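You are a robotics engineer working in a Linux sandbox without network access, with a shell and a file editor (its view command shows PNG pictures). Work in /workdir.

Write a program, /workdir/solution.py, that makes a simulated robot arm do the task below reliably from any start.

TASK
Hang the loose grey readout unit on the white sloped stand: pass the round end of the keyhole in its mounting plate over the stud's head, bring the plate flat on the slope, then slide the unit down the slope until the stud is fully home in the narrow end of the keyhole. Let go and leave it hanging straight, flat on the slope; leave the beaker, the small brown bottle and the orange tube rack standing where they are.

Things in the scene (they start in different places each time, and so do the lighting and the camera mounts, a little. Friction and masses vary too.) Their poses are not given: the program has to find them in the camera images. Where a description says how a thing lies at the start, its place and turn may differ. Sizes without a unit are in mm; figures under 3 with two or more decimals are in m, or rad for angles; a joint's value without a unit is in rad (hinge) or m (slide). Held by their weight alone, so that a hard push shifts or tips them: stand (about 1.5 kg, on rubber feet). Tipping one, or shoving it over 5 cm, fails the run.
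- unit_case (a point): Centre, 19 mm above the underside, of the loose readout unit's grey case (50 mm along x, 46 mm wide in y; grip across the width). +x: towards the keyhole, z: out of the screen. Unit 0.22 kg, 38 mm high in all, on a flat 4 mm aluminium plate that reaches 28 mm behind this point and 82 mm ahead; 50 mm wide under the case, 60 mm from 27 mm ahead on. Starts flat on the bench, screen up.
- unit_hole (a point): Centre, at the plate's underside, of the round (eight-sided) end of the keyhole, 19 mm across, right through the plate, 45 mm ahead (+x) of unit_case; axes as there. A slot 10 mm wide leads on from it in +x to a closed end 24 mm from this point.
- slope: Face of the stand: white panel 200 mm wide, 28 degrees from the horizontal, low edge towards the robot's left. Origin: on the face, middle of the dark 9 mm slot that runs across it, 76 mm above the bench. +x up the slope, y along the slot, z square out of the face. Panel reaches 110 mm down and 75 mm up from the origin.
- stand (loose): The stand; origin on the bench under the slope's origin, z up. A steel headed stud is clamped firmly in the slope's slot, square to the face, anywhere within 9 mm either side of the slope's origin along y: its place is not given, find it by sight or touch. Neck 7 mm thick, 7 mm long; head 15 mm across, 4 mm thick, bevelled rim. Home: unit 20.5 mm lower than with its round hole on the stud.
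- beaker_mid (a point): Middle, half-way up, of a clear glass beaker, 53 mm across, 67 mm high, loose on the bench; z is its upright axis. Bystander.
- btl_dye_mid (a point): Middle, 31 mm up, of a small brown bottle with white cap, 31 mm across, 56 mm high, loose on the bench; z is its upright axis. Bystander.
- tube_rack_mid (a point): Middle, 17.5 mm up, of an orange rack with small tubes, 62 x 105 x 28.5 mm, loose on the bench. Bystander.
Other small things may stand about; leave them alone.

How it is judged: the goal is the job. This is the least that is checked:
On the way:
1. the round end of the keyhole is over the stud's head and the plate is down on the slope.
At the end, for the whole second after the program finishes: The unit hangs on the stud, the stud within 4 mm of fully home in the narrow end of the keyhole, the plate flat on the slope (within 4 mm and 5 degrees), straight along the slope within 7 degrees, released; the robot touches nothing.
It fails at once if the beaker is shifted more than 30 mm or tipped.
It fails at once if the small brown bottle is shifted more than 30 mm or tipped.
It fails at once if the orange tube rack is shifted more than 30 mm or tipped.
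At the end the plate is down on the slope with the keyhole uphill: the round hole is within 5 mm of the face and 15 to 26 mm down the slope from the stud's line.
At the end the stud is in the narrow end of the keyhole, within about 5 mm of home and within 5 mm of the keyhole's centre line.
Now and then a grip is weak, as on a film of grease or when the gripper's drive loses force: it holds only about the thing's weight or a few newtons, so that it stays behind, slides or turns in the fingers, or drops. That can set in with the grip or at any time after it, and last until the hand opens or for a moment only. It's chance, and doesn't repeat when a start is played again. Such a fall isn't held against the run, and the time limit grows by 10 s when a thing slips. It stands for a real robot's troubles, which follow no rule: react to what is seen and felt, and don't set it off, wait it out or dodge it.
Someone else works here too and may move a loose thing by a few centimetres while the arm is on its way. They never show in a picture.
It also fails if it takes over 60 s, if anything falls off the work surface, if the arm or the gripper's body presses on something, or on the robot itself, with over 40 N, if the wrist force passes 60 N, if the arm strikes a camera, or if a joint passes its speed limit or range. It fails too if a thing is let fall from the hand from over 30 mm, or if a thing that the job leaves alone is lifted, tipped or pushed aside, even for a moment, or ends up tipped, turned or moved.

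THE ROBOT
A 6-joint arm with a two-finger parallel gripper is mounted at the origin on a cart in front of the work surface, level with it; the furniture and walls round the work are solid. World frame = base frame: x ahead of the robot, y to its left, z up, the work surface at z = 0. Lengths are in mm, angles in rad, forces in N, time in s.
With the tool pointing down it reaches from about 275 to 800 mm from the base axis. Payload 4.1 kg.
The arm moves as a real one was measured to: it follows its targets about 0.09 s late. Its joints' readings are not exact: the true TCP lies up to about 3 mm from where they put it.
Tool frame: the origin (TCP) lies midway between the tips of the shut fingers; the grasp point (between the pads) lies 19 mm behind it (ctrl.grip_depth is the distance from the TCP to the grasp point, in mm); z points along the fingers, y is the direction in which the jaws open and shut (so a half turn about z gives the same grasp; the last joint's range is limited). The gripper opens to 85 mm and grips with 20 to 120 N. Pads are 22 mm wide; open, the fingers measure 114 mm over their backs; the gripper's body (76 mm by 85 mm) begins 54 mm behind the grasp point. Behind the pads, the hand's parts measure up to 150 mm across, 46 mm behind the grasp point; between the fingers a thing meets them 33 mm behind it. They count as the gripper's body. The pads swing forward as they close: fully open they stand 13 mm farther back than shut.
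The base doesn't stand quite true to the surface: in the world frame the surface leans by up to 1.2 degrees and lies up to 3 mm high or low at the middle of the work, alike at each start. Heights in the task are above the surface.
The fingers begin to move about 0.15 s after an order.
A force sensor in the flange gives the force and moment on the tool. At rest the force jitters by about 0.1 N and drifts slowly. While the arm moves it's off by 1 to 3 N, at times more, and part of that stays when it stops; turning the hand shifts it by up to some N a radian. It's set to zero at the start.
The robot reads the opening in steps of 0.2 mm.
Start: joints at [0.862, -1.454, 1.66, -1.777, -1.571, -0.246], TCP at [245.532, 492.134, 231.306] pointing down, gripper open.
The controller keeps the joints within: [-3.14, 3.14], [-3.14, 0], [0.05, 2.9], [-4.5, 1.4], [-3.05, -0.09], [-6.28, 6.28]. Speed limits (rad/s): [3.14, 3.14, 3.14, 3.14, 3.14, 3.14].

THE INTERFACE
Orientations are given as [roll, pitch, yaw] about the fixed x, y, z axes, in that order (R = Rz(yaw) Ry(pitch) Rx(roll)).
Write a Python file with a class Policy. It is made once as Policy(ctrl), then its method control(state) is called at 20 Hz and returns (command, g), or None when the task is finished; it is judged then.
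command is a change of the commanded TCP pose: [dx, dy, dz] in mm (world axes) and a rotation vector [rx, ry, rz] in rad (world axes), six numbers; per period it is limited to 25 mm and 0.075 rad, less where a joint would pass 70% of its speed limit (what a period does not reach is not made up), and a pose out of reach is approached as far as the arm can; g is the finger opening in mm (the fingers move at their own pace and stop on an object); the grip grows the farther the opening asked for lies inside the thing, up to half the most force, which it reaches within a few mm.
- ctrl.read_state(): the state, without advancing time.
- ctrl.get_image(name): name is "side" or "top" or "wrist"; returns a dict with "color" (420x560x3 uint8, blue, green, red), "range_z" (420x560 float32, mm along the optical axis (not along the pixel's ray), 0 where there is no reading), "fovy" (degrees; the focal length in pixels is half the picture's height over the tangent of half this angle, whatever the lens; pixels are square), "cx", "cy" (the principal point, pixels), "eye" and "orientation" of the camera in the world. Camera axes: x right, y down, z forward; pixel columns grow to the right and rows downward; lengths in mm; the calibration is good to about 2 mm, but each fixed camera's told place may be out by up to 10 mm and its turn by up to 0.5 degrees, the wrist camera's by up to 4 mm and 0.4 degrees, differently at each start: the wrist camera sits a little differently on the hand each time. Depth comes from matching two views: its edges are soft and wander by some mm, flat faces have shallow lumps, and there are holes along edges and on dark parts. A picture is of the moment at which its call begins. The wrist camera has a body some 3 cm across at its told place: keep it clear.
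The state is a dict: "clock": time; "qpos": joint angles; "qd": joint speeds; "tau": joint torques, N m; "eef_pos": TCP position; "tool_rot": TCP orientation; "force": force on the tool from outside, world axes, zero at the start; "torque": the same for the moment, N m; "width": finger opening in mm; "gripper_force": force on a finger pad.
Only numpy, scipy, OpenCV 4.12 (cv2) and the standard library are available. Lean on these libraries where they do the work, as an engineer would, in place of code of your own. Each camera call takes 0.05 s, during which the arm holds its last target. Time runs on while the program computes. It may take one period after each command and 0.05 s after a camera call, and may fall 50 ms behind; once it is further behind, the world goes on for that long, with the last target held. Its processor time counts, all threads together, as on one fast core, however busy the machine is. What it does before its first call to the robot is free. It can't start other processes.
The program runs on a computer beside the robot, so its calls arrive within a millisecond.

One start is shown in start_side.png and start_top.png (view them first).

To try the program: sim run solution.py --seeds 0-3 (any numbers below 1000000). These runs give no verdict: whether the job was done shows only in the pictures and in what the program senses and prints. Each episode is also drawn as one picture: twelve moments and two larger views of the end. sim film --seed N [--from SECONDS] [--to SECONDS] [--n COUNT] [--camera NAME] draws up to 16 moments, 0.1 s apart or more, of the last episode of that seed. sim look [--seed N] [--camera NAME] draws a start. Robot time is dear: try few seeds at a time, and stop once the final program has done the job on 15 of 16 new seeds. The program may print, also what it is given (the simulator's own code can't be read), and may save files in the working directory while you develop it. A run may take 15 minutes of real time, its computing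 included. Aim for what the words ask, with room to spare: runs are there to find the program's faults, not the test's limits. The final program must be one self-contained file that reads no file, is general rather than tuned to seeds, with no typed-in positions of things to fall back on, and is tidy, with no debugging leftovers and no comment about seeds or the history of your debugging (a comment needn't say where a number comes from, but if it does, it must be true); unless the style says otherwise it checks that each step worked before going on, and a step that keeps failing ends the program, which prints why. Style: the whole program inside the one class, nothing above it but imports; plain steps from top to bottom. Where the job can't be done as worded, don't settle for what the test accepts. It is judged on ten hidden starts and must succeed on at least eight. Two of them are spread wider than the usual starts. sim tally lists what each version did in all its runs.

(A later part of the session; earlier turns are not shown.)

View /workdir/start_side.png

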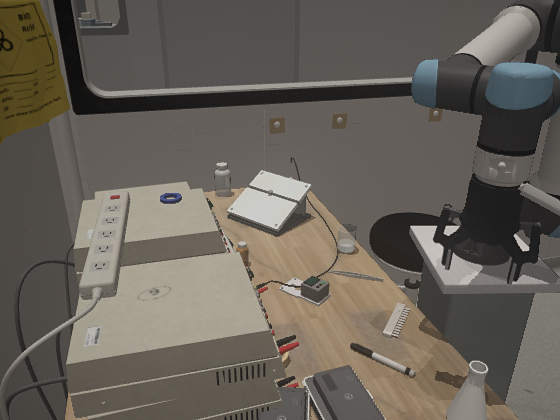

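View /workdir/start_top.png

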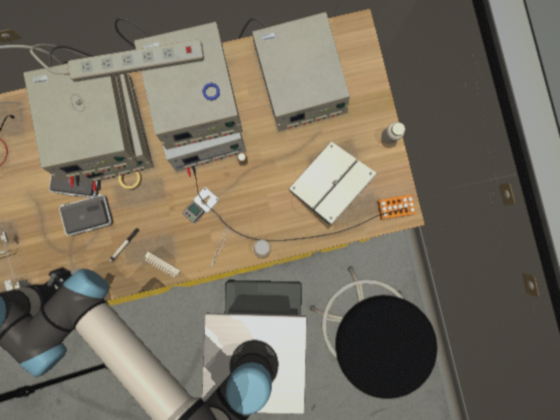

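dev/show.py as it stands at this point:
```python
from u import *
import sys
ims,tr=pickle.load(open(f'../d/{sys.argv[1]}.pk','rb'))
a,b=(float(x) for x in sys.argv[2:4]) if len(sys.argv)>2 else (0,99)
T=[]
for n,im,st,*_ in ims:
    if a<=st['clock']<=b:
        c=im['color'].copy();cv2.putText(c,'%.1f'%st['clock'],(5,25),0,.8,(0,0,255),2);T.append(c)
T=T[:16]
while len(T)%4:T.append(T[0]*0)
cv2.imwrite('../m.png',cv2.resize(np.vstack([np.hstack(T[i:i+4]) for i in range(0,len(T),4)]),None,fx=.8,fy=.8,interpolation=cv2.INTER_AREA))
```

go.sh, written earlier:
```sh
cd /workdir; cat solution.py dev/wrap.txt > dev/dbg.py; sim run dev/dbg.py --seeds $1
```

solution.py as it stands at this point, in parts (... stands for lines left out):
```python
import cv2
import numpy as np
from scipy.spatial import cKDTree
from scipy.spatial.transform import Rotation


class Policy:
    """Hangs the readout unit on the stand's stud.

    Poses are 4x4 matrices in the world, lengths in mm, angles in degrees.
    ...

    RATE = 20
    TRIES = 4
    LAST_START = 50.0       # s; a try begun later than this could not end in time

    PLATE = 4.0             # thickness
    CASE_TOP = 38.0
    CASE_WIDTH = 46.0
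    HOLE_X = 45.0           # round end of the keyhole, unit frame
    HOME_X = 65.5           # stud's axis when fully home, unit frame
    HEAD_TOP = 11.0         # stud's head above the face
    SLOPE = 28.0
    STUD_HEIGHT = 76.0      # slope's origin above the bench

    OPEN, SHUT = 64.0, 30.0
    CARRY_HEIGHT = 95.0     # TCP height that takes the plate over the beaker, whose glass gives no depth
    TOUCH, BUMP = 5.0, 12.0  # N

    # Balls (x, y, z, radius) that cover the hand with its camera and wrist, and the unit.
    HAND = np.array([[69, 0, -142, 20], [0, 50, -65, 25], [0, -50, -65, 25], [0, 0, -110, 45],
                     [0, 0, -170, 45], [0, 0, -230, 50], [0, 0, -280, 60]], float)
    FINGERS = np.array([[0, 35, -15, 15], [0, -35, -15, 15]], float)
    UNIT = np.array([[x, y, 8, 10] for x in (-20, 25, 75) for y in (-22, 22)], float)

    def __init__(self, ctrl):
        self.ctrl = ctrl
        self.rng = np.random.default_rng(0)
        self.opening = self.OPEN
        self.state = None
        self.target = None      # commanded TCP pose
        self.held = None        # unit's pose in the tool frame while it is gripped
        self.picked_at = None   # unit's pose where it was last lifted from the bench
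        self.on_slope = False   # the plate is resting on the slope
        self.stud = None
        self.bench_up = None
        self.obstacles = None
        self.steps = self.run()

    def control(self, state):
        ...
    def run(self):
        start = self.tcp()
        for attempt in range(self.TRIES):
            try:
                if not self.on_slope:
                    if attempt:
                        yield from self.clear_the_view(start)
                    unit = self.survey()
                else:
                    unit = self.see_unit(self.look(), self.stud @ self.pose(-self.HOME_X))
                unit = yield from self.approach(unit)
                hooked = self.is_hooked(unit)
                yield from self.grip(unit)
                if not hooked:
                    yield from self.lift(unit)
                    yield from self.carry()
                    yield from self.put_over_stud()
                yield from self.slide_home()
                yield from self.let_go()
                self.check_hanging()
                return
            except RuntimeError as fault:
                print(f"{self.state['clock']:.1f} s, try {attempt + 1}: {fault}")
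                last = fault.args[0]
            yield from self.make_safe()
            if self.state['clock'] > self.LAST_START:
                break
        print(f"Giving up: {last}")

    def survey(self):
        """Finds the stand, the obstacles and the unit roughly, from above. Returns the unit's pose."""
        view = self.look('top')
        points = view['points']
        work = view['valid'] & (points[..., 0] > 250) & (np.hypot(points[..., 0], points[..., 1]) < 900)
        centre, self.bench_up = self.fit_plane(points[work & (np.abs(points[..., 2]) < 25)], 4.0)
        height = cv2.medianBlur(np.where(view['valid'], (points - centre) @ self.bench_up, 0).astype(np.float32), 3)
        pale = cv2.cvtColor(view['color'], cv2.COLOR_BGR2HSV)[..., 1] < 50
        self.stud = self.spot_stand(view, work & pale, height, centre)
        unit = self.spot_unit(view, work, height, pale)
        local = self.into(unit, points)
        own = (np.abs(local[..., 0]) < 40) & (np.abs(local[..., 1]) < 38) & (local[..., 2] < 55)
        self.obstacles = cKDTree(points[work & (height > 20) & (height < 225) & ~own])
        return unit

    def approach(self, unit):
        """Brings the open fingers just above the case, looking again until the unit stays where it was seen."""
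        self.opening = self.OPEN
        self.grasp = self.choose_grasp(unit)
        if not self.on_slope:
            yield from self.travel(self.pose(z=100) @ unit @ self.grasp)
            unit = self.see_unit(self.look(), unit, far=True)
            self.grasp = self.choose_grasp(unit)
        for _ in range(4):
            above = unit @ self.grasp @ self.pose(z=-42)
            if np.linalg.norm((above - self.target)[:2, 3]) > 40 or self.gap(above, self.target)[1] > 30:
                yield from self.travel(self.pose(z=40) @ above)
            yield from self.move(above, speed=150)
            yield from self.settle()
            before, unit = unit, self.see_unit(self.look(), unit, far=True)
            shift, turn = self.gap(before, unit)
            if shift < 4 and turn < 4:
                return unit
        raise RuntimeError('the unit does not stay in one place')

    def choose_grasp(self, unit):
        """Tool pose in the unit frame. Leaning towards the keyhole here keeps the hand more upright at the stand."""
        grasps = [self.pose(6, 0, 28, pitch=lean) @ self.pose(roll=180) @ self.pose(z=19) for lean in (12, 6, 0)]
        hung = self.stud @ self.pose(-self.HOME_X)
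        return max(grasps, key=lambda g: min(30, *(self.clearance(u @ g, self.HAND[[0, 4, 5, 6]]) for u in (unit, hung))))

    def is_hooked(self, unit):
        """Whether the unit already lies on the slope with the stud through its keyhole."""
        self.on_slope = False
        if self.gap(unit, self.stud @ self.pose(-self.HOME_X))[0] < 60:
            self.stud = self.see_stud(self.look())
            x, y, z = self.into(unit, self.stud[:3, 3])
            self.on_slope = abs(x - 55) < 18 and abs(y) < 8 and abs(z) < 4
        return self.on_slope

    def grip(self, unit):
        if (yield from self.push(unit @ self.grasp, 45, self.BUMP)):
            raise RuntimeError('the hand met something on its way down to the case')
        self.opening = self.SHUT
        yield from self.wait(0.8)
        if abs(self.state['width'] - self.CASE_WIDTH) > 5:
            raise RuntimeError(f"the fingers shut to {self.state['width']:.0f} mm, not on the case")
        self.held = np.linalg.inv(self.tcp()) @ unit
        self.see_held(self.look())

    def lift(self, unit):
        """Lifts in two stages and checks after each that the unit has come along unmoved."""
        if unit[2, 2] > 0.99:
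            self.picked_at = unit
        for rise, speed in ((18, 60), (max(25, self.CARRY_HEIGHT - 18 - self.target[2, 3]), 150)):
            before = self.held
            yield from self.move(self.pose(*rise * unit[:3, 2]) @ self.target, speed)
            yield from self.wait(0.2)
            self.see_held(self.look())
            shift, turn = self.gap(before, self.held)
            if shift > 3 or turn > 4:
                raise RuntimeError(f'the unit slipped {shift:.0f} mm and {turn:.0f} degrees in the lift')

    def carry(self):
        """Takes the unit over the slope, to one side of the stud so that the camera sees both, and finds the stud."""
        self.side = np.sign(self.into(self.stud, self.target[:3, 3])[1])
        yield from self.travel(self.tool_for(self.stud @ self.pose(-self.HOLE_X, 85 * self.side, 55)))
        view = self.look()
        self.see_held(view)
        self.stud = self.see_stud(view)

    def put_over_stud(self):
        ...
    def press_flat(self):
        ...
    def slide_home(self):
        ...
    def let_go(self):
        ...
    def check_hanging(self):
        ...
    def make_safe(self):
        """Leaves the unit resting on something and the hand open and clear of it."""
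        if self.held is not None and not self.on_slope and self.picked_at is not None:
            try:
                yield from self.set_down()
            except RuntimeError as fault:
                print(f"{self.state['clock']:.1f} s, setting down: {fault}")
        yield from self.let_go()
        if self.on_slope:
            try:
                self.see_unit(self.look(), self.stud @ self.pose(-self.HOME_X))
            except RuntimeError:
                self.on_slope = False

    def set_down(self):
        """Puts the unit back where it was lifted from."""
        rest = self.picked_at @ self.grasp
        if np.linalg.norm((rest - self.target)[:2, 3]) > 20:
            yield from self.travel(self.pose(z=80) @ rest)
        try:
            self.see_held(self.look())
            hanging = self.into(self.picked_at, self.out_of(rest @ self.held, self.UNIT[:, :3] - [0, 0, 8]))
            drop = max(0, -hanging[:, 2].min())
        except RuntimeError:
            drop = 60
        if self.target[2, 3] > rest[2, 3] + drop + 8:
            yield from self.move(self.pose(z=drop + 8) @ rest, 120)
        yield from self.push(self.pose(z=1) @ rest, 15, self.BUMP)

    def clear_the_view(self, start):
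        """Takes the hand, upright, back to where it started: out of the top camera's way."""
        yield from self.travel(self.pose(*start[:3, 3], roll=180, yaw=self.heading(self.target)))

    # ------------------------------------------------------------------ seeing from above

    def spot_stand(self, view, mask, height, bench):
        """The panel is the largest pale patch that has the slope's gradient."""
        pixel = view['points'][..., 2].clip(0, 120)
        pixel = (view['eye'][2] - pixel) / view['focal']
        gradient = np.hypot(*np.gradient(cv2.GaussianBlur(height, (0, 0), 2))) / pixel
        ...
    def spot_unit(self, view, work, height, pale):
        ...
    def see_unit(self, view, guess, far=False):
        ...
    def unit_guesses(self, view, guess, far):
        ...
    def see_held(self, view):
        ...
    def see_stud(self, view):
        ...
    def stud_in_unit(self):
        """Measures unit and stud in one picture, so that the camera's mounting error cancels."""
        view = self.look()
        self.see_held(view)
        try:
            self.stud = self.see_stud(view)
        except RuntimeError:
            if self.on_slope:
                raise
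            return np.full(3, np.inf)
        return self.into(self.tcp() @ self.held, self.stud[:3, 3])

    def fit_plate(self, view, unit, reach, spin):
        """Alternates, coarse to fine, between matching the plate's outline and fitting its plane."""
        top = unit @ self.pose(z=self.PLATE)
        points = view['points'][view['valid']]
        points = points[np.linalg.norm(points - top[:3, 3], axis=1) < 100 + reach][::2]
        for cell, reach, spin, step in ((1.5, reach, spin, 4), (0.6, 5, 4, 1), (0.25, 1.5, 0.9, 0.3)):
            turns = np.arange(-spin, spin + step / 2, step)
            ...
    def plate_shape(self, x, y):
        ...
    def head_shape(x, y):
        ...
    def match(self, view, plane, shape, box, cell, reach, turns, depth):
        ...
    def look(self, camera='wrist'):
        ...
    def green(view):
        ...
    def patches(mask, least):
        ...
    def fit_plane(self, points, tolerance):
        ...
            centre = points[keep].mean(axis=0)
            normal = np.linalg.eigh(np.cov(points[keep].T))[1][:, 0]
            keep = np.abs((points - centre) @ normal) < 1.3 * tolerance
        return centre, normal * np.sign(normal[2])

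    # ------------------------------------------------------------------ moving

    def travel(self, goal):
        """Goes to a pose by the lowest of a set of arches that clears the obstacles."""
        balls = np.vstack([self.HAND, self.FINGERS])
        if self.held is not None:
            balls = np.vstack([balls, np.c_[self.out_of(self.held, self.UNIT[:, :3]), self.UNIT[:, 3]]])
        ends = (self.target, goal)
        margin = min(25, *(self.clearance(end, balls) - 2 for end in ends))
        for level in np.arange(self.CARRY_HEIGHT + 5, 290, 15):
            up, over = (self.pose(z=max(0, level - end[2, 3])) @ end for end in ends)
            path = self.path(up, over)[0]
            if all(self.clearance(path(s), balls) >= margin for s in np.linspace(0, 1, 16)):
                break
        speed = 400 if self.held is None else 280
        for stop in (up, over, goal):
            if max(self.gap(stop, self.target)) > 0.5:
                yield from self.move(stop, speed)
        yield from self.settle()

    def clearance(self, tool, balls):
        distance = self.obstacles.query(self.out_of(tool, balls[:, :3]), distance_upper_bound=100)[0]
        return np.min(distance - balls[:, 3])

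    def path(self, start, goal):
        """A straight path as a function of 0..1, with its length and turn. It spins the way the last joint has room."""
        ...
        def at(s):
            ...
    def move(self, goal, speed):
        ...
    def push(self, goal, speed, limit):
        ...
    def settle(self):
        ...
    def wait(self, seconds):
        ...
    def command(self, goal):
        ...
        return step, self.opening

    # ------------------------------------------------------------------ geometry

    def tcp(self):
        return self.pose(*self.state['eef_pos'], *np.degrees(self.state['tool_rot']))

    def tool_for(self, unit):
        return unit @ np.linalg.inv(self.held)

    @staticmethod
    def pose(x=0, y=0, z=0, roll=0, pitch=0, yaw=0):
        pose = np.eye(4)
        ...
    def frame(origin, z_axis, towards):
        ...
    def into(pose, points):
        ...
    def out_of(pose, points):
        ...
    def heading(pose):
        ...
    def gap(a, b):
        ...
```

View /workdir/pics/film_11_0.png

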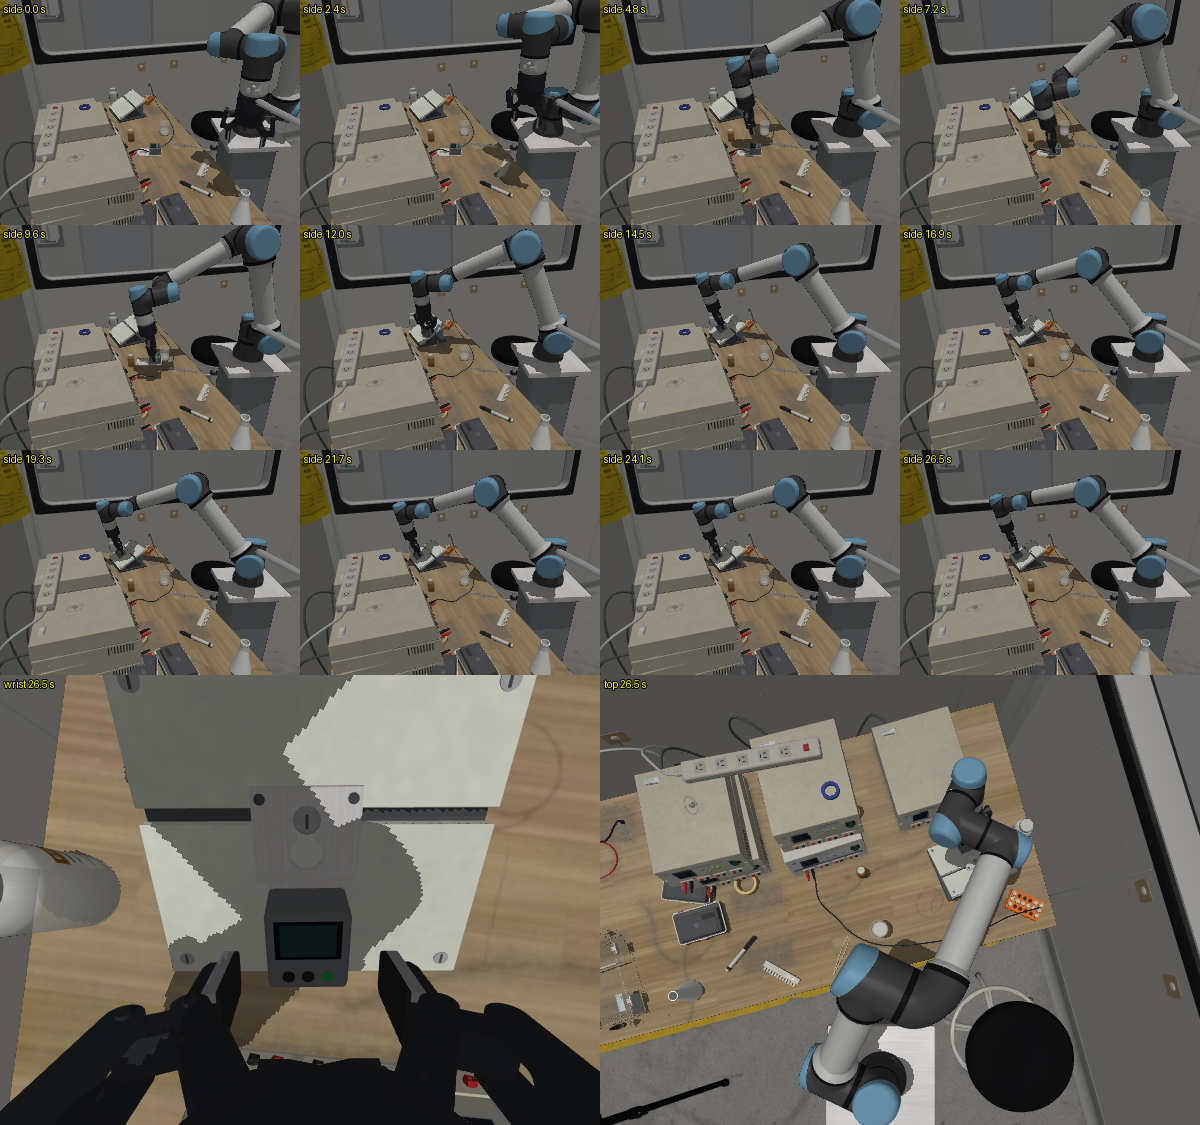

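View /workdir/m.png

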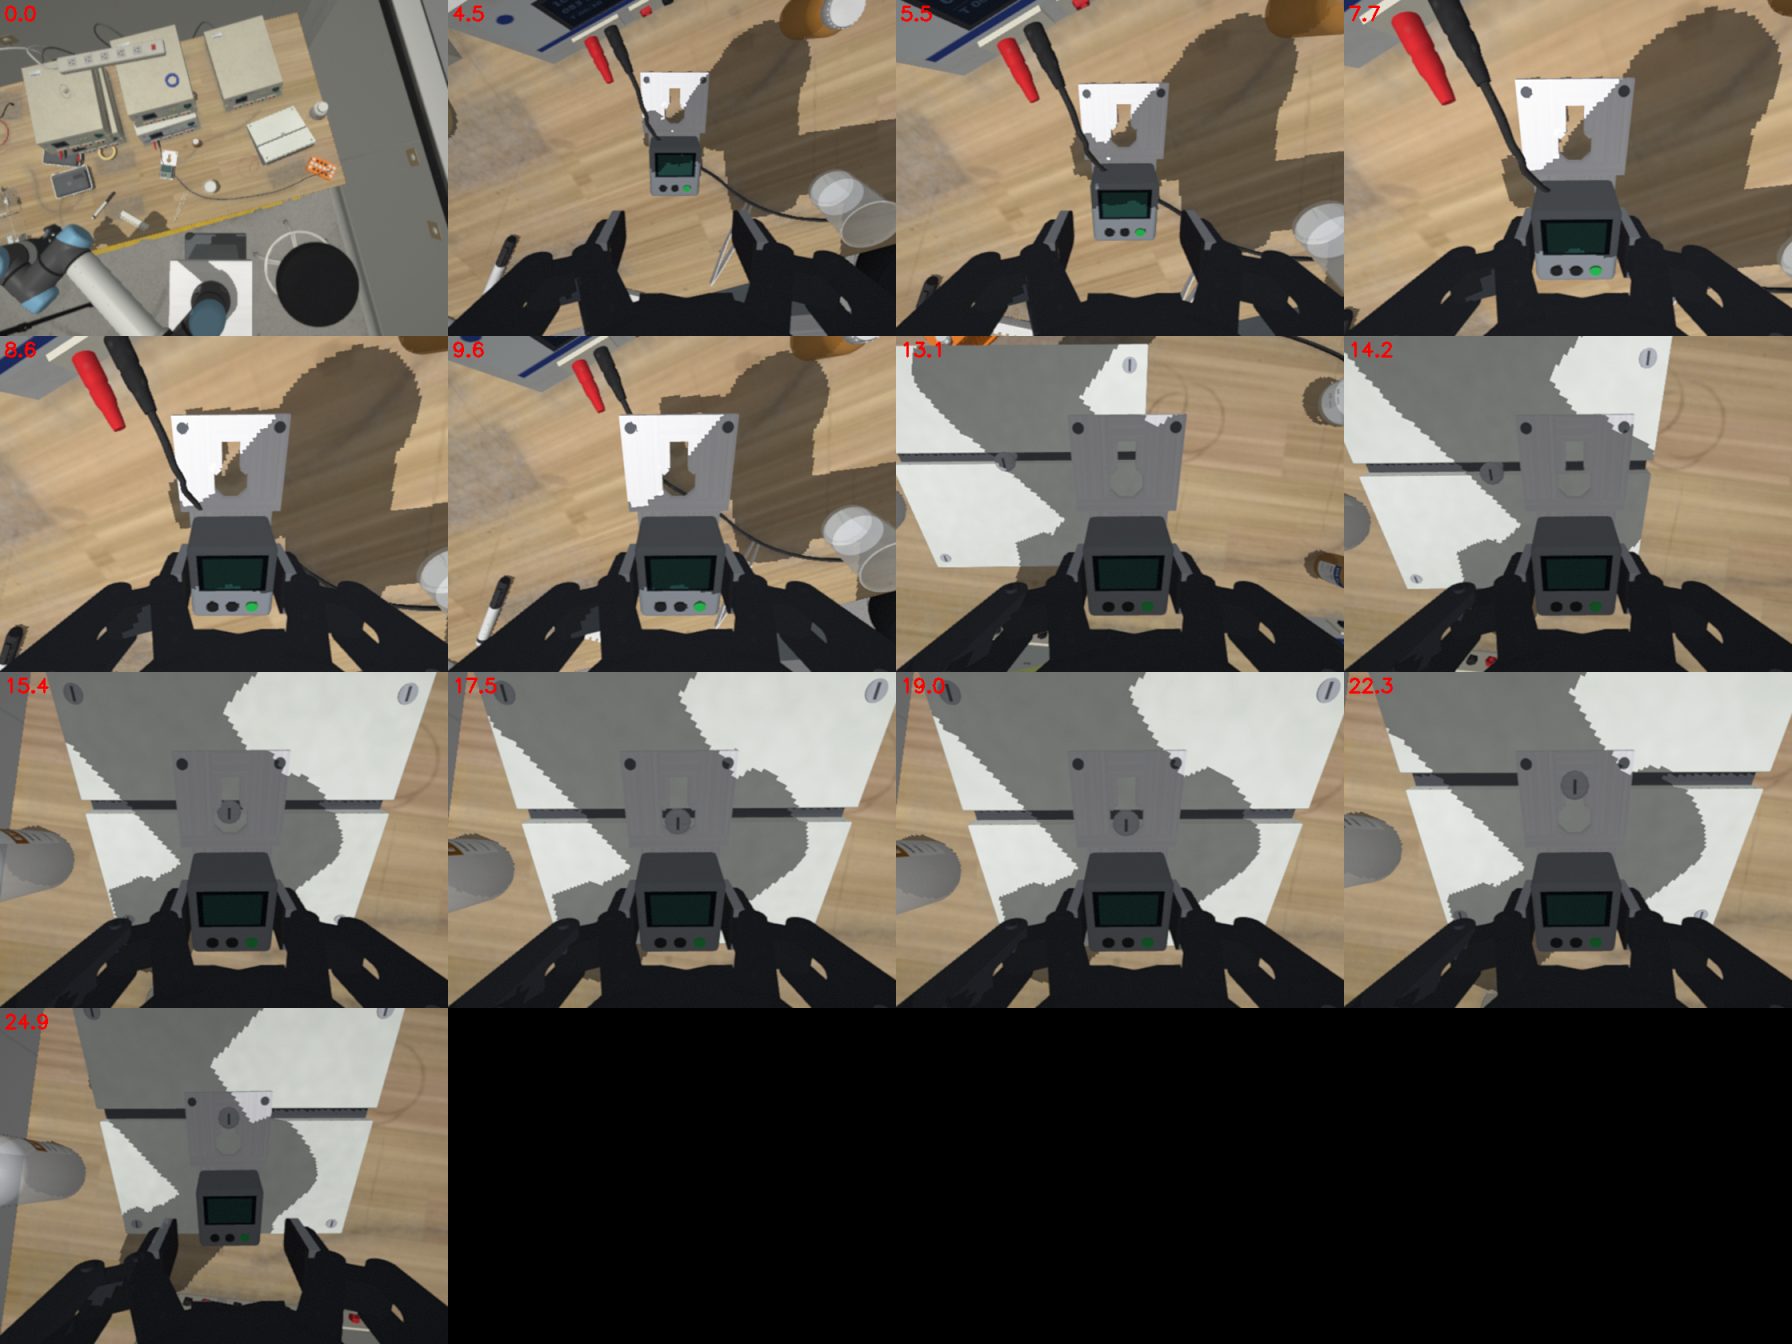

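```bash
cd /workdir; bash dev/go.sh 2-9 > o.txt; grep -E "^seed|peaks|try|Hung|Giv|low|setting|log|rror" o.txt
```

```text
seed 2: ran (44.33 s, 3.57 s of it while the program computed)
  peaks (forces smoothed over 0.04 s; joint_speed as a share of its limit): {'wrist_N': 23.02, 'joint_speed': 0.28}; upsets: ['unit was moved 19 mm at 1.7 s']
    6.6   low plate score 0.45 (10, 8)
    6.6 s, try 1: the unit slipped 5 mm and 9 degrees in the lift
    17.3   low plate score 0.35 (10, 8)
    17.3 s, try 2: the unit slipped 5 mm and 9 degrees in the lift
    28.9   low plate score 0.47 (10, 8)
    28.9 s, try 3: the unit slipped 5 mm and 9 degrees in the lift
    40.4   low plate score 0.51 (10, 8)
    40.4 s, try 4: the unit slipped 5 mm and 9 degrees in the lift
    Giving up: the unit slipped 5 mm and 9 degrees in the lift
    log r418931
seed 3: ran (25.19 s, 2.74 s of it while the program computed)
  peaks (forces smoothed over 0.04 s; joint_speed as a share of its limit): {'wrist_N': 8.32, 'joint_speed': 0.57}; upsets: ['unit was moved 25 mm at 2.2 s']
    Hung: stud -0.2 mm from home, 0.1 mm aside, plate -0.0 mm up, 0.0 degrees askew
    log r433701
seed 4: stopped at 6.77 s: the arm or the gripper's body pressed on something with over 40 N (gripper body on psu_b1_c0) (6.77 s, 1.11 s of it while the program computed)
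  peaks (forces smoothed over 0.04 s; joint_speed as a share of its limit): {'wrist_N': 41.33, 'joint_speed': 0.3}
seed 5: ran (25.17 s, 2.37 s of it while the program computed)
  peaks (forces smoothed over 0.04 s; joint_speed as a share of its limit): {'wrist_N': 7.72, 'joint_speed': 0.35}
    Hung: stud -0.5 mm from home, -0.6 mm aside, plate 0.0 mm up, 0.7 degrees askew
    log r407820
seed 6: ran (23.29 s, 1.29 s of it while the program computed)
  peaks (forces smoothed over 0.04 s; joint_speed as a share of its limit): {'wrist_N': 9.33, 'joint_speed': 0.27}
    Hung: stud -0.5 mm from home, 0.3 mm aside, plate 0.1 mm up, 0.3 degrees askew
    log r413841
seed 7: ran (21.66 s, 1.41 s of it while the program computed)
  peaks (forces smoothed over 0.04 s; joint_speed as a share of its limit): {'wrist_N': 5.5, 'joint_speed': 0.56}
    Hung: stud -0.8 mm from home, 0.5 mm aside, plate -0.0 mm up, 0.0 degrees askew
    log r429375
seed 8: ran (23.89 s, 1.49 s of it while the program computed)
  peaks (forces smoothed over 0.04 s; joint_speed as a share of its limit): {'wrist_N': 8.76, 'joint_speed': 0.34}; upsets: ['unit was moved 16 mm at 1.9 s']
    Hung: stud -0.4 mm from home, -0.1 mm aside, plate 0.1 mm up, 0.2 degrees askew
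    log r406593
seed 9: ran (24.37 s, 1.32 s of it while the program computed)
  peaks (forces smoothed over 0.04 s; joint_speed as a share of its limit): {'wrist_N': 9.52, 'joint_speed': 0.49}; upsets: ['unit was moved 22 mm at 2.3 s']
    Hung: stud -0.5 mm from home, 0.1 mm aside, plate 0.0 mm up, 0.3 degrees askew
    log r407953
seed 2 drawn, picture: /workdir/pics/film_19_2.png
seed 3 drawn, picture: /workdir/pics/film_19_3.png
seed 4 drawn, picture: /workdir/pics/film_19_4.png
seed 5 drawn, picture: /workdir/pics/film_19_5.png
seed 6 drawn, picture: /workdir/pics/film_19_6.png
seed 7 drawn, picture: /workdir/pics/film_19_7.png
seed 8 drawn, picture: /workdir/pics/film_19_8.png
seed 9 drawn, picture: /workdir/pics/film_19_9.png
```

```bash
cd /workdir; sed -n 1,22p o.txt; grep -A12 "^seed 4:" o.txt; sim film --seed 4 --from 4 --to 6.8 --n 4 --camera wrist; sim film --seed 4 --from 4 --to 6.8 --n 4 --camera side; cd dev; python3 show.py r418931 0 18
```

View /workdir/pics/film_19_4.png

View /workdir/m.png

```text
seed 2: ran (44.33 s, 3.57 s of it while the program computed)
  peaks (forces smoothed over 0.04 s; joint_speed as a share of its limit): {'wrist_N': 23.02, 'joint_speed': 0.28}; upsets: ['unit was moved 19 mm at 1.7 s']
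  printed:
    2.7 unit [533.7 254.5   0.1   0.4  -0.3  33.4] 0.75
    3.8 unit [533.8 254.5   0.6   0.4  -0.3  33.8] 0.77
    5.0   push 45 False left 0.0 peak 1.4
    5.8 held [ 0.  -1.6 -0.4  0.  -0.1  0.6] 0.77 w45.1 g64 [-0.6 -0.8  4.4]
    6.6   low plate score 0.45 (10, 8)
    6.6 held [-5.  -1.4 -0.5  0.5  9.  -0. ] 0.77 w45.1 g65 [ -0.3  -1.  -23.4]
    6.6 s, try 1: the unit slipped 5 mm and 9 degrees in the lift
    6.6 held [-5.  -1.3 -0.5  0.5  9.  -0. ] 0.77 w45.1 g65 [ -0.3  -1.  -23.4]
    7.5   push 15 True left 16.3 peak 13.6
    13.2 unit [533.3 247.4   0.1   0.4  -0.3  35.7] 0.72
    14.3 unit [533.2 247.6   0.9   0.4  -0.4  36. ] 0.75
    15.7   push 45 False left 0.0 peak 1.8
    16.5 held [-0.2 -1.6 -0.4  0.1 -0.   0.6] 0.76 w45.1 g63 [-0.  -0.7  4.2]
    17.3   low plate score 0.35 (10, 8)
    17.3 held [-5.3 -1.1 -0.4  0.4  9.4 -0. ] 0.76 w45.1 g65 [ -0.3  -0.7 -21.1]
    17.3 s, try 2: the unit slipped 5 mm and 9 degrees in the lift
    17.3 held [-5.3 -1.9 -0.3  0.7  9.5  0.6] 0.77 w45.1 g65 [ -0.3  -0.7 -21.1]
    18.1   push 15 True left 16.3 peak 12.5
    25.0 unit [532.4 240.7   0.8   0.2   0.1  37.7] 0.71
seed 4: stopped at 6.77 s: the arm or the gripper's body pressed on something with over 40 N (gripper body on psu_b1_c0) (6.77 s, 1.11 s of it while the program computed)
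  peaks (forces smoothed over 0.04 s; joint_speed as a share of its limit): {'wrist_N': 41.33, 'joint_speed': 0.3}
  printed:
    6.1 unit [ 539.2  288.3   -1.7    0.     0.5 -106. ] 0.79
seed 5: ran (25.17 s, 2.37 s of it while the program computed)
  peaks (forces smoothed over 0.04 s; joint_speed as a share of its limit): {'wrist_N': 7.72, 'joint_speed': 0.35}
  printed:
    4.1 unit [418.2 240.9  -1.5   0.9  -0.1  -7.7] 0.81
    5.0 unit [418.3 240.3  -1.2   0.7   0.1  -7.4] 0.82
    6.2   push 45 False left 0.0 peak 1.5
    7.0 held [-0.3 -1.9 -0.3  0.   0.   0.3] 0.84 w45.2 g63 [ 3.9 -1.2  4.4]
    8.0 held [-0.3 -2.1 -0.4  0.  -0.1  0.3] 0.83 w45.2 g63 [ 3.4 -1.2 -2.8]
    9.0 held [-0.2 -1.6 -0.4  0.  -0.1  0.2] 0.80 w45.2 g63 [ 3.5 -1.8 -2.3]
picture: /workdir/pics/part_0_4.png
picture: /workdir/pics/part_1_4.png
```

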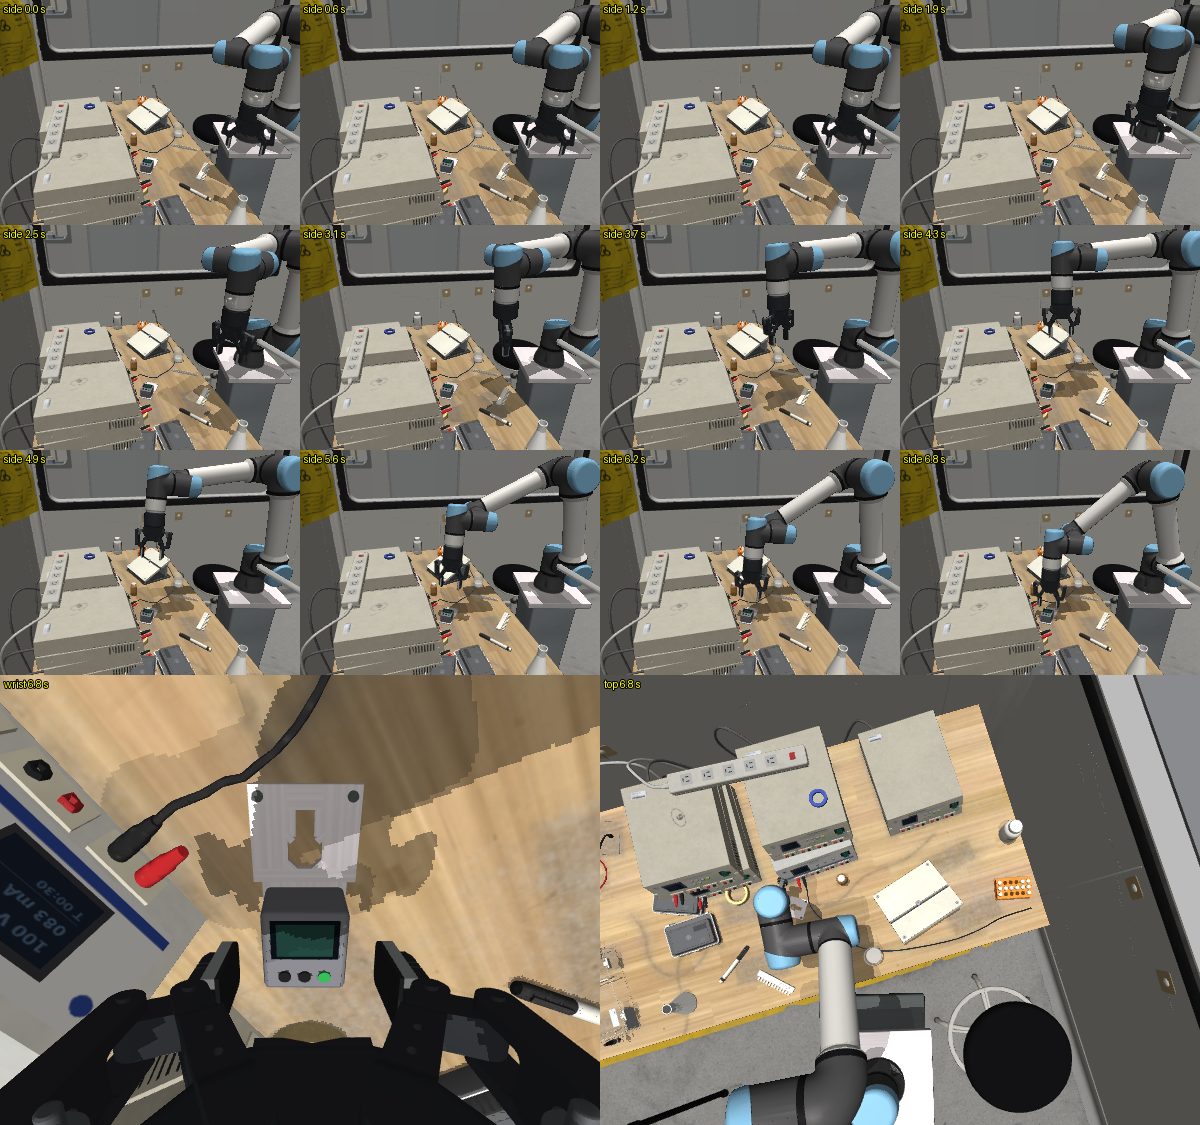

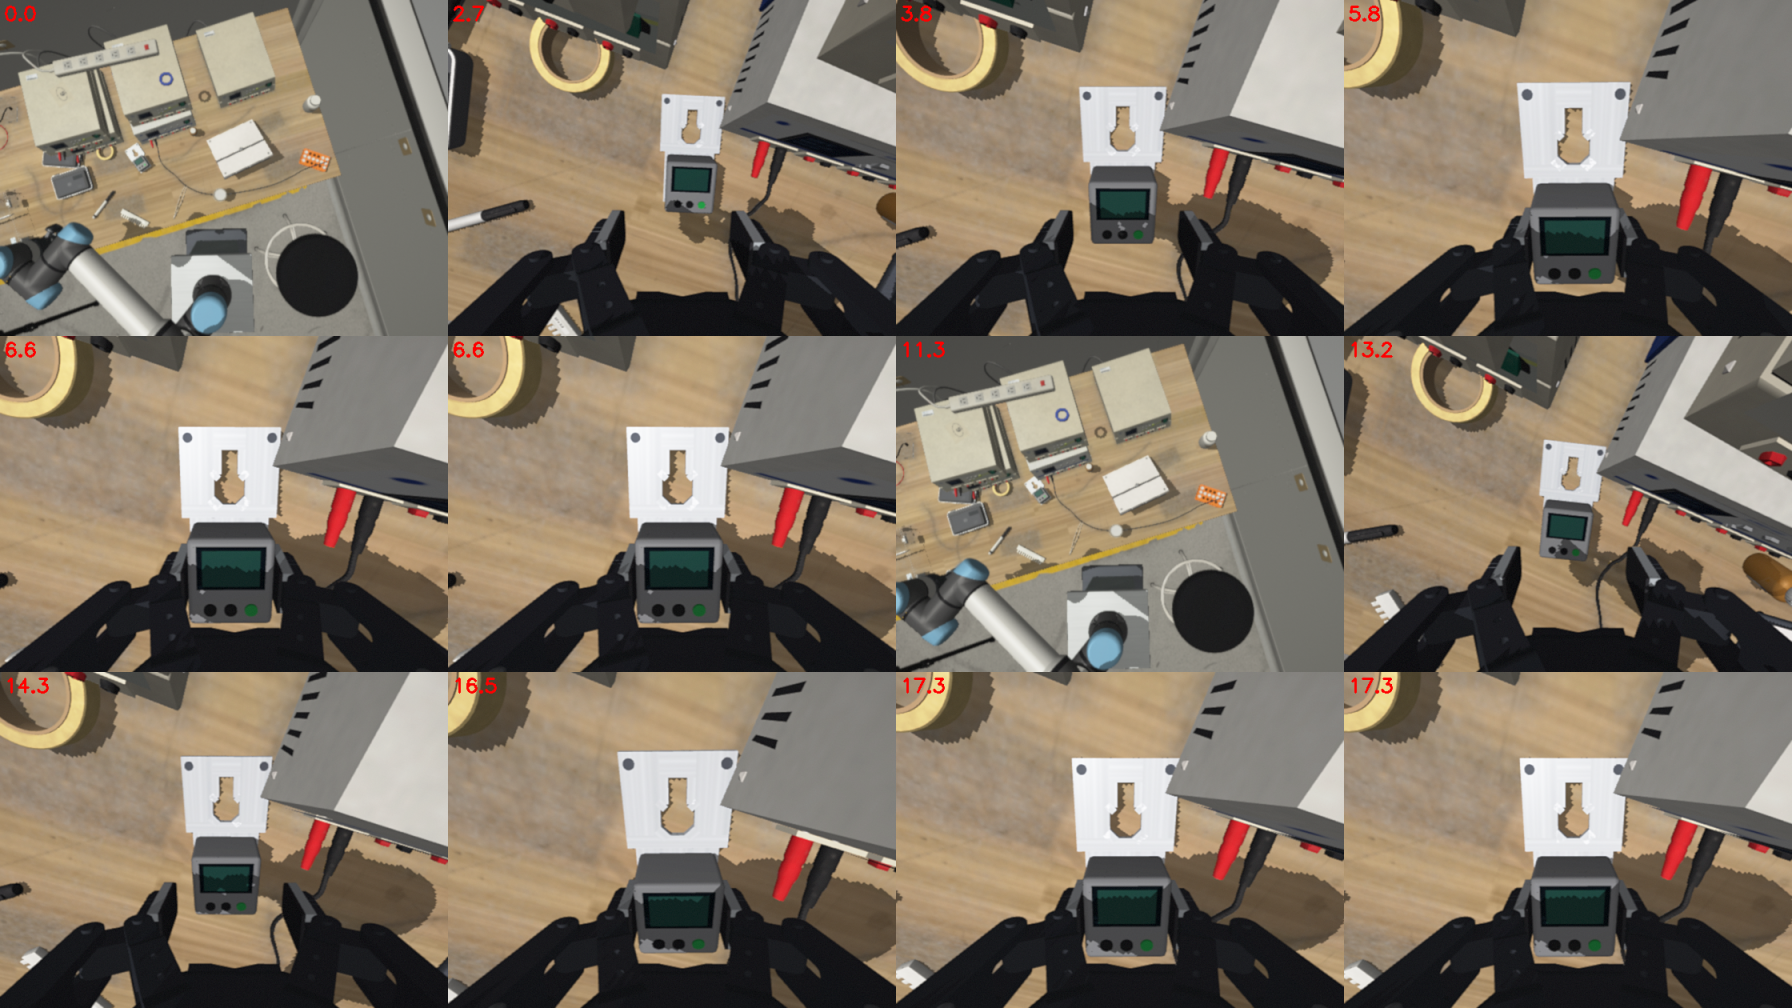

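```bash
cd /workdir; python3 - <<'E'
s=open('solution.py').read()
def sub(a,b,new):
    global s
    i=s.index(a);j=s.index(b,i);s=s[:i]+new+s[j:]
def rep(a,b):
    global s
    assert s.count(a)==1,a
    s=s.replace(a,b)
rep("from scipy.spatial import cKDTree\n","")
sub("    # Balls (x","    def __init__",'''    ROOM = 8.0              # least gap between the hand and an obstacle at a grasp

    # Boxes (least x, most x, half width, leading z) in the tool frame, open towards the arm.
    HAND = np.array([[-12, 12, 47, 0],          # fingers
                     [-18, 18, 74, -42],        # their linkages
                     [-38, 38, 43, -73],        # gripper's body
                     [38, 87, 19, -124],        # camera
                     [-48, 48, 48, -160]], float)   # wrist
    UPPER_HAND = HAND[3:]
    # The same for the unit, in its own frame turned upside down.
    UNIT = np.array([[-28, 27, 25, 0], [27, 82, 30, 0]], float)

''')
rep("    TOUCH, BUMP = 5.0, 12.0  # N\n\n","    TOUCH, BUMP = 5.0, 12.0  # N\n")
rep("    CASE_WIDTH = 46.0\n","    CASE_WIDTH = 46.0\n    CASE_LENGTH = 50.0\n")
rep("OPEN, SHUT = 64.0, 30.0","OPEN, SHUT = 66.0, 30.0")
rep("        self.obstacles = None\n","""        self.obstacles = None   # points seen by the top camera
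        self.nearby = None      # the same with those round the unit replaced by the wrist camera's
        self.grasp = None       # tool's pose in the unit frame
        self.side = None        # side of the stud, +1 or -1 in y, from which the hand looks at it
""")
sub("                if not self.on_slope:\n                    if attempt","                if not hooked",'''                if self.on_slope:
                    unit = self.see_unit(self.look(), self.hung())
                else:
                    if attempt:
                        yield from self.clear_the_view(start)
                    unit = yield from self.inspect(self.survey())
                    if self.on_bench(unit) and self.room(unit) < self.ROOM:
                        unit = yield from self.pull_clear(unit)
                    self.grasp = self.choose_grasp(unit)
                unit = yield from self.approach(unit)
                hooked = self.is_hooked(unit)
                yield from self.grip(unit)
''')
sub("        self.obstacles = cKDTree","    def is_hooked",'''        self.obstacles = points[work & (height > 20) & (height < 225) & ~own][::2]
        return unit

    def inspect(self, unit):
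        """Looks straight down on the unit with the wrist camera, for its pose and for what stands round it."""
        self.opening = self.OPEN
        for height in range(140, 260, 20):
            spot = self.pose(*unit[:3, 3], yaw=self.heading(unit)) @ self.pose(-45, 0, height, roll=180)
            if self.clearance(spot, self.HAND, self.obstacles) > 25:
                break
        yield from self.travel(spot)
        view = self.look()
        unit = self.see_unit(view, unit, far=True)
        points, kernel = view['points'], np.ones((7, 7), np.uint8)
        x, y, z = np.moveaxis(self.into(unit, points), -1, 0)
        hand_x, hand_y, hand_z = np.moveaxis(self.into(spot, points), -1, 0)
        own = ((np.abs(x) < 31) & (np.abs(y) < 29) & (z < 45)) | ((np.abs(hand_x) < 50) & (np.abs(hand_y) < 90) & (hand_z < 10))
        own = cv2.dilate((own & view['valid'] & (z > 7)).astype(np.uint8), kernel) > 0
        raised = cv2.morphologyEx((view['valid'] & (z > 7) & ~own).astype(np.uint8), cv2.MORPH_CLOSE, kernel[:3, :3])
        solid = cv2.morphologyEx(raised, cv2.MORPH_OPEN, kernel) > 0    # leaves out thin cables
        close = points[solid & view['valid'] & (np.hypot(x, y) < 170)][::9]
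        x, y, z = self.into(unit, self.obstacles).T
        self.nearby = np.vstack([close, self.obstacles[((np.hypot(x, y) > 110) | (z > 125)) & (np.hypot(x, y) < 300)]])
        return unit

    def pull_clear(self, unit):
        """Draws a hemmed-in unit across the bench to where it can be gripped and lifted. Returns its new pose."""
        grasps = [self.grasp_pose(0, lean, yaw) for yaw in (0, 90, -90) for lean in (0, 15, -15)]
        self.grasp = max(grasps, key=lambda grasp: min(1.5 * self.ROOM, self.grasp_room(unit, grasp)))
        if self.grasp_room(unit, self.grasp) < 0:
            raise RuntimeError('there is no room for the hand round the unit')
        unit = yield from self.approach(unit)

        def passage(pose):
            return min(self.ROOM, self.plate_room(pose), self.clearance(pose @ self.grasp, self.HAND, self.nearby))

        def merit(shift):
            squeeze = min(passage(unit @ self.pose(*s * shift)) for s in (0.25, 0.5, 0.75, 1)) - passage(unit)
            there = unit @ self.pose(*shift)
            room = min(2.5 * self.ROOM, self.plate_room(there), self.grasp_room(there, self.grasp_pose(6, 12)))
            return room + 5 * min(0, squeeze) - 0.05 * np.linalg.norm(shift)

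        shift = max((length * np.array([np.cos(angle), np.sin(angle)])
                     for length in (25, 45, 65) for angle in np.radians(np.arange(0, 360, 30))), key=merit)
        yield from self.grip(unit)
        yield from self.move(unit @ self.pose(z=2) @ self.grasp, 30)
        if (yield from self.push(unit @ self.pose(*shift, 2) @ self.grasp, 50, self.BUMP)):
            raise RuntimeError('the unit caught on something as it was drawn clear')
        unit = unit @ self.pose(*shift)
        yield from self.move(unit @ self.grasp, 30)
        yield from self.let_go()
        return self.see_unit(self.look(), unit, far=True)

    def approach(self, unit):
        """Brings the open fingers just above the case, looking again until the unit stays where it was seen."""
        for _ in range(4):
            above = unit @ self.grasp @ self.pose(z=-42)
            if max(self.gap(above, self.target)) > 15:
                if self.into(above, self.target[:3, 3])[2] > -55:
                    yield from self.move(self.target @ self.pose(z=-55), 200)
                yield from self.travel(above @ self.pose(z=-55))
            if (yield from self.push(above, 70, self.BUMP)):
                raise RuntimeError('the hand met something above the unit')
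            yield from self.settle()
            before, unit = unit, self.see_unit(self.look(), unit, far=True)
            shift, turn = self.gap(before, unit)
            if shift < 4 and turn < 4:
                return unit
            if self.on_bench(unit) and self.grasp_room(unit, self.grasp) < self.ROOM / 2:
                raise RuntimeError('the unit has been moved up against something')
        raise RuntimeError('the unit does not stay in one place')

''')
rep("        if unit[2, 2] > 0.99:\n","        if self.on_bench(unit):\n")
rep("""        self.side = np.sign(self.into(self.stud, self.target[:3, 3])[1])
        yield from self.travel(self.tool_for(self.stud @ self.pose(-self.HOLE_X, 85 * self.side, 55)))
""","""        near = 1 if self.into(self.stud, self.target[:3, 3])[1] > 0 else -1
        spots = {side: self.tool_for(self.stud @ self.pose(-self.HOLE_X, 85 * side, 55)) for side in (near, -near)}
        self.side = max(spots, key=lambda side: min(25, self.clearance(spots[side], self.HAND, self.obstacles)))
        yield from self.travel(spots[self.side])
""")
rep("""        if abs(self.state['width'] - self.CASE_WIDTH) > 5:""","""        if not self.CASE_WIDTH - 5 < self.state['width'] < self.CASE_LENGTH + 2:""")
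rep("""        self.held = np.linalg.inv(self.tcp()) @ unit
        self.see_held(self.look())
""","""        self.held = np.linalg.inv(self.tcp()) @ unit
""")
rep("""            self.picked_at = unit
        for rise""","""            self.picked_at = unit
        self.see_held(self.look())
        for rise""")
rep("self.out_of(rest @ self.held, self.UNIT[:, :3] - [0, 0, 8]))","self.out_of(rest @ self.held, np.array([[-28, 0, 0], [82, 0, 0]])))")
s=s.replace("self.stud @ self.pose(-self.HOME_X)","self.hung()")
sub("    def travel","        for level in",'''    def travel(self, goal):
        """Goes to a pose by the lowest of a set of arches that clears the obstacles."""
        def room(tool):
            hand = self.clearance(tool, self.HAND, self.obstacles)
            if self.held is None:
                return hand
            return min(hand, self.clearance(tool @ self.held @ self.pose(roll=180), self.UNIT, self.obstacles))

        ends = (self.target, goal)
        margin = min(25, *(room(end) - 3 for end in ends))
''')
rep("self.clearance(path(s), balls) >= margin","room(path(s)) >= margin")
sub("    def clearance","    def path","")
rep("    # ------------------------------------------------------------------ seeing from above",'''    # ------------------------------------------------------------------ finding room

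    def choose_grasp(self, unit):
        """Leaning towards the keyhole keeps the hand more upright at the stand, so that is tried first."""
        def room(grasp):
            at_stand = self.clearance(self.hung() @ grasp, self.UPPER_HAND, self.obstacles) - 15
            return min(2 * self.ROOM, self.grasp_room(unit, grasp), at_stand)

        return max((self.grasp_pose(6, lean) for lean in (12, 6, 18, 0)), key=room)

    def grasp_pose(self, x, lean, yaw=0):
        """Tool pose in the unit frame with the pads x ahead of the case's centre and their tips clear of the plate."""
        return self.pose(x, 0, 28, pitch=lean, yaw=yaw) @ self.pose(roll=180) @ self.pose(z=19)

    def room(self, unit):
        return min(self.plate_room(unit), self.grasp_room(unit, self.choose_grasp(unit)))

    def plate_room(self, unit):
        return self.clearance(unit @ self.pose(roll=180), self.UNIT, self.nearby)

    def grasp_room(self, unit, grasp):
        return min(self.clearance(unit @ self.pose(z=rise) @ grasp, self.HAND, self.nearby) for rise in (0, 35))

    def clearance(self, pose, boxes, points):
        """Least distance from the points to the boxes; negative if one lies inside."""
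        x, y, z = self.into(pose, points).T
        least, most, half_width, lead = boxes.T[..., None]
        beyond = np.stack([np.maximum(least - x, x - most), np.abs(y) - half_width, z - lead])
        distance = np.linalg.norm(beyond.clip(0), axis=0) + beyond.max(axis=0).clip(None, 0)
        return distance.min(initial=np.inf)

    # ------------------------------------------------------------------ seeing from above''')
rep("    def tool_for(",'''    def hung(self):
        return self.stud @ self.pose(-self.HOME_X)

    def on_bench(self, unit):
        return unit[:3, 2] @ self.bench_up > np.cos(np.radians(4))

    def tool_for(''')
open('solution.py','w').write(s)
E
cat >> dev/wrap.txt <<'E'
    def inspect(s,u):
        u=yield from super().inspect(u)
        s.L('  room plate %.0f'%s.plate_room(u),[round(s.grasp_room(u,s.grasp_pose(6,l))) for l in (12,6,18,0)],len(s.nearby)); return u
    def approach(s,u):
        s.L('  grasp',d6(s.grasp),'room %.0f'%s.grasp_room(u,s.grasp)); return (yield from super().approach(u))
E
bash dev/go.sh 2,4 > o.txt; cat o.txt
```

```text
seed 2: ran (37.43 s, 3.27 s of it while the program computed)
  peaks (forces smoothed over 0.04 s; joint_speed as a share of its limit): {'wrist_N': 8.04, 'joint_speed': 0.51}; upsets: ['unit was moved 19 mm at 1.5 s']
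  printed:
    2.1 unit [533.8 254.4  -0.    0.5  -0.5  33.4] 0.73
    2.1   room plate -3 [9, 9, 3, 9] 9928
    2.1   grasp [  0.   -4.9   9.6 180.   15.   90. ] room 13
    5.6   push 70 False left 0.0 peak 2.1
    5.8 unit [539.5 256.2   1.1   0.5  -0.4  33.7] 0.75
    6.4   push 70 False left 0.0 peak 1.3
    6.7 unit [538.8 256.    1.1   0.4  -0.5  33.4] 0.76
    8.2   push 45 False left 0.0 peak 1.4
    10.2   push 50 False left 0.0 peak 1.2
    12.0 unit [499.9 277.4   1.5   0.5  -0.3  33.1] 0.76
    12.0   grasp [  2.   -0.    9.4 180.   12.    0. ] room 20
    15.7   push 70 False left 0.0 peak 1.6
    16.0 unit [494.9 275.2   1.2   0.4  -0.3  33.8] 0.83
    16.6   push 70 False left 0.0 peak 1.1
    16.8 unit [494.9 275.4   1.2   0.4  -0.3  33.8] 0.83
    18.1   push 45 False left 0.0 peak 1.4
    18.9 held [-0.  -1.3 -0.3  0.1  0.   0.3] 0.84 w45.1 g64 [ 0.  -0.5  4.3]
    19.7 held [ 0.  -1.3 -0.4  0.1 -0.1  0.3] 0.83 w45.1 g63 [-0.7 -0.9 -2.4]
    20.8 held [-0.4 -1.  -0.4  0.1 -0.   0.3] 0.80 w45.1 g63 [-0.  -0.7 -2.7]
    24.8 held [-0.3 -1.8 -0.3  0.1 -0.   0.3] 0.80 w45.1 g63 [-1.4  1.3 -1.7]
    24.8 stud [ 557.3 -124.3   71.8   -0.7  -27.8 -156.3] [ 48.   87.8 -59.3   0.2   0.6   0.1]
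    25.8 held [-0.1 -1.  -0.4  0.1 -0.  -0. ] 0.82 w45.1 g63 [-1.5  1.5 -1.9]
    25.8 stud [ 557.5 -124.9   72.1   -0.7  -27.8 -156.2] [ 44.7  52.  -23.6   0.    0.1   0.4]
    27.1 held [-0.1 -1.7 -0.3  0.  -0.   0.6] 0.83 w45.1 g63 [-2.1  1.5 -1.8]
    29.1   push 9 False left 0.0 peak 1.5
    29.1 held [-0.1 -1.3 -0.4  0.1 -0.   0.2] 0.77 w45.1 g63 [-1.1  1.6 -1.8]
    29.1 stud [ 557.5 -125.1   72.3   -0.7  -27.7 -156.2] [45.2  0.1 -1.7 -0.   0.1  0.4]
    30.2   push 3 True left 1.0 peak 3.8
    30.2 held [-0.1 -1.3 -0.3  0.   0.   0.2] 0.77 w45.1 g63 [-1.4  1.8 -0.6]
    30.2 stud [ 557.4 -125.4   72.4   -0.7  -27.8 -156.2] [45.5  0.3 -0.  -0.   0.   0.4]
    30.6   push 6 False left 0.0 peak 1.7
    32.3   push 12 False left 0.0 peak 1.2
    33.4   push 4 False left 0.0 peak 2.7
    33.4 held [-0.1 -1.5 -0.3  0.1 -0.1  0.5] 0.79 w45.1 g63 [-4.1  0.6 -1. ]
    33.4 stud [ 557.7 -125.2   72.2   -0.7  -27.8 -156.2] [66.  -0.  -0.7 -0.1  0.1 -0.3]
    34.1   push 3 True left 1.3 peak 3.3
    35.7 unit [ 611.  -101.7   41.6   -0.8  -27.6 -156.2] 0.78
    35.7 stud [ 557.7 -125.    72.    -0.7  -27.7 -156.2] 
    Hung: stud -0.2 mm from home, -0.2 mm aside, plate 0.0 mm up, 0.2 degrees askew
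    log r418931
seed 4: ran (37.92 s, 3.02 s of it while the program computed)
  peaks (forces smoothed over 0.04 s; joint_speed as a share of its limit): {'wrist_N': 9.92, 'joint_speed': 0.43}
  printed:
    5.1 unit [ 539.4  287.9   -2.    -0.     0.6 -106.4] 0.77
    5.1   room plate 7 [-4, -4, -2, -4] 12737
    5.1   grasp [  0.  -0.   9. 180.   0.  90.] room 23
    9.3   push 70 False left 0.0 peak 1.8
    9.6 unit [ 538.6  286.7   -1.6   -0.5    0.8 -105.4] 0.68
    11.3   push 45 False left 0.0 peak 1.1
    12.9   push 50 False left 0.0 peak 1.6
    14.7   low plate score 0.00 (20, 20)
    14.7   low plate score 0.00 (20, 180)
    14.7 unit [ 514.8  292.2   -1.6   -0.4    0.8 -104.3] 0.69
    14.7   grasp [  2.   -0.    9.4 180.   12.    0. ] room 20
    18.7   push 70 False left 0.0 peak 1.9
    18.9 unit [ 515.4  293.4   -1.6   -0.1    0.6 -105.3] 0.83
    20.2   push 45 False left 0.0 peak 1.5
    21.0 held [ 0.  -1.2 -0.3  0.1  0.   0.4] 0.84 w45.2 g63 [4.8 3.1 3.6]
    21.8 held [-0.1 -0.4 -0.3  0.1  0.1 -0.2] 0.83 w45.2 g63 [ 4.4  4.  -1.8]
    22.8 held [-0.3 -1.7 -0.3  0.1  0.1  0.9] 0.79 w45.2 g63 [ 4.4  3.4 -2.7]
    25.1 held [-0.5 -1.2 -0.3  0.1  0.1  0. ] 0.79 w45.2 g63 [ 5.3  2.2 -3.6]
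    25.1 stud [ 519.4 -128.7   70.7   -0.8  -27.5 -147.2] [ 41.4  91.  -47.    1.6   0.6   3.7]
    26.1 held [-0.3 -0.9 -0.3  0.1  0.1  0.3] 0.82 w45.2 g63 [ 5.5  3.1 -3.1]
    26.1 stud [ 519.1 -129.6   70.9   -0.8  -27.6 -147.1] [ 45.8  52.1 -23.9   0.   -0.   -0.2]
    27.4 held [-0.3 -0.6 -0.4  0.1  0.1  0. ] 0.83 w45.2 g63 [ 6.1  2.7 -2.6]
    29.4   push 9 False left 0.0 peak 1.5
    29.4 held [-0.  -0.6 -0.4  0.   0.   0. ] 0.76 w45.2 g63 [ 5.8  2.5 -3.7]
    29.4 stud [ 518.4 -130.1   71.1   -0.8  -27.6 -147. ] [45.6  0.1 -2.   0.1  0.   0. ]
    30.7   push 3 True left 1.0 peak 3.7
    30.7 held [-0.  -0.6 -0.4  0.1 -0.1  0. ] 0.77 w45.2 g63 [ 6.5  3.4 -3.2]
    30.7 stud [ 518.4 -130.1   71.1   -0.8  -27.6 -147. ] [45.6  0.1 -0.   0.   0.1  0. ]
    31.2   push 6 False left 0.0 peak 1.7
    32.8   push 12 False left 0.0 peak 2.1
    33.9   push 4 False left 0.0 peak 2.3
    33.9 held [-0.  -0.6 -0.3  0.1 -0.   0. ] 0.79 w45.2 g63 [ 3.7  1.  -2.2]
    33.9 stud [ 518.9 -130.2   70.9   -0.8  -27.6 -147. ] [66.   0.5 -0.6  0.1  0.   0. ]
    34.8   push 3 True left 1.2 peak 4.0
    36.4 unit [ 567.7  -97.7   40.3   -1.   -27.6 -146.9] 0.79
    36.4 stud [ 519.3 -130.5   70.8   -0.8  -27.5 -147. ] 
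    Hung: stud -0.4 mm from home, 1.0 mm aside, plate 0.0 mm up, 0.2 degrees askew
    log r432064
seed 2 drawn, picture: /workdir/pics/film_21_2.png
seed 4 drawn, picture: /workdir/pics/film_21_4.png
2 run
```

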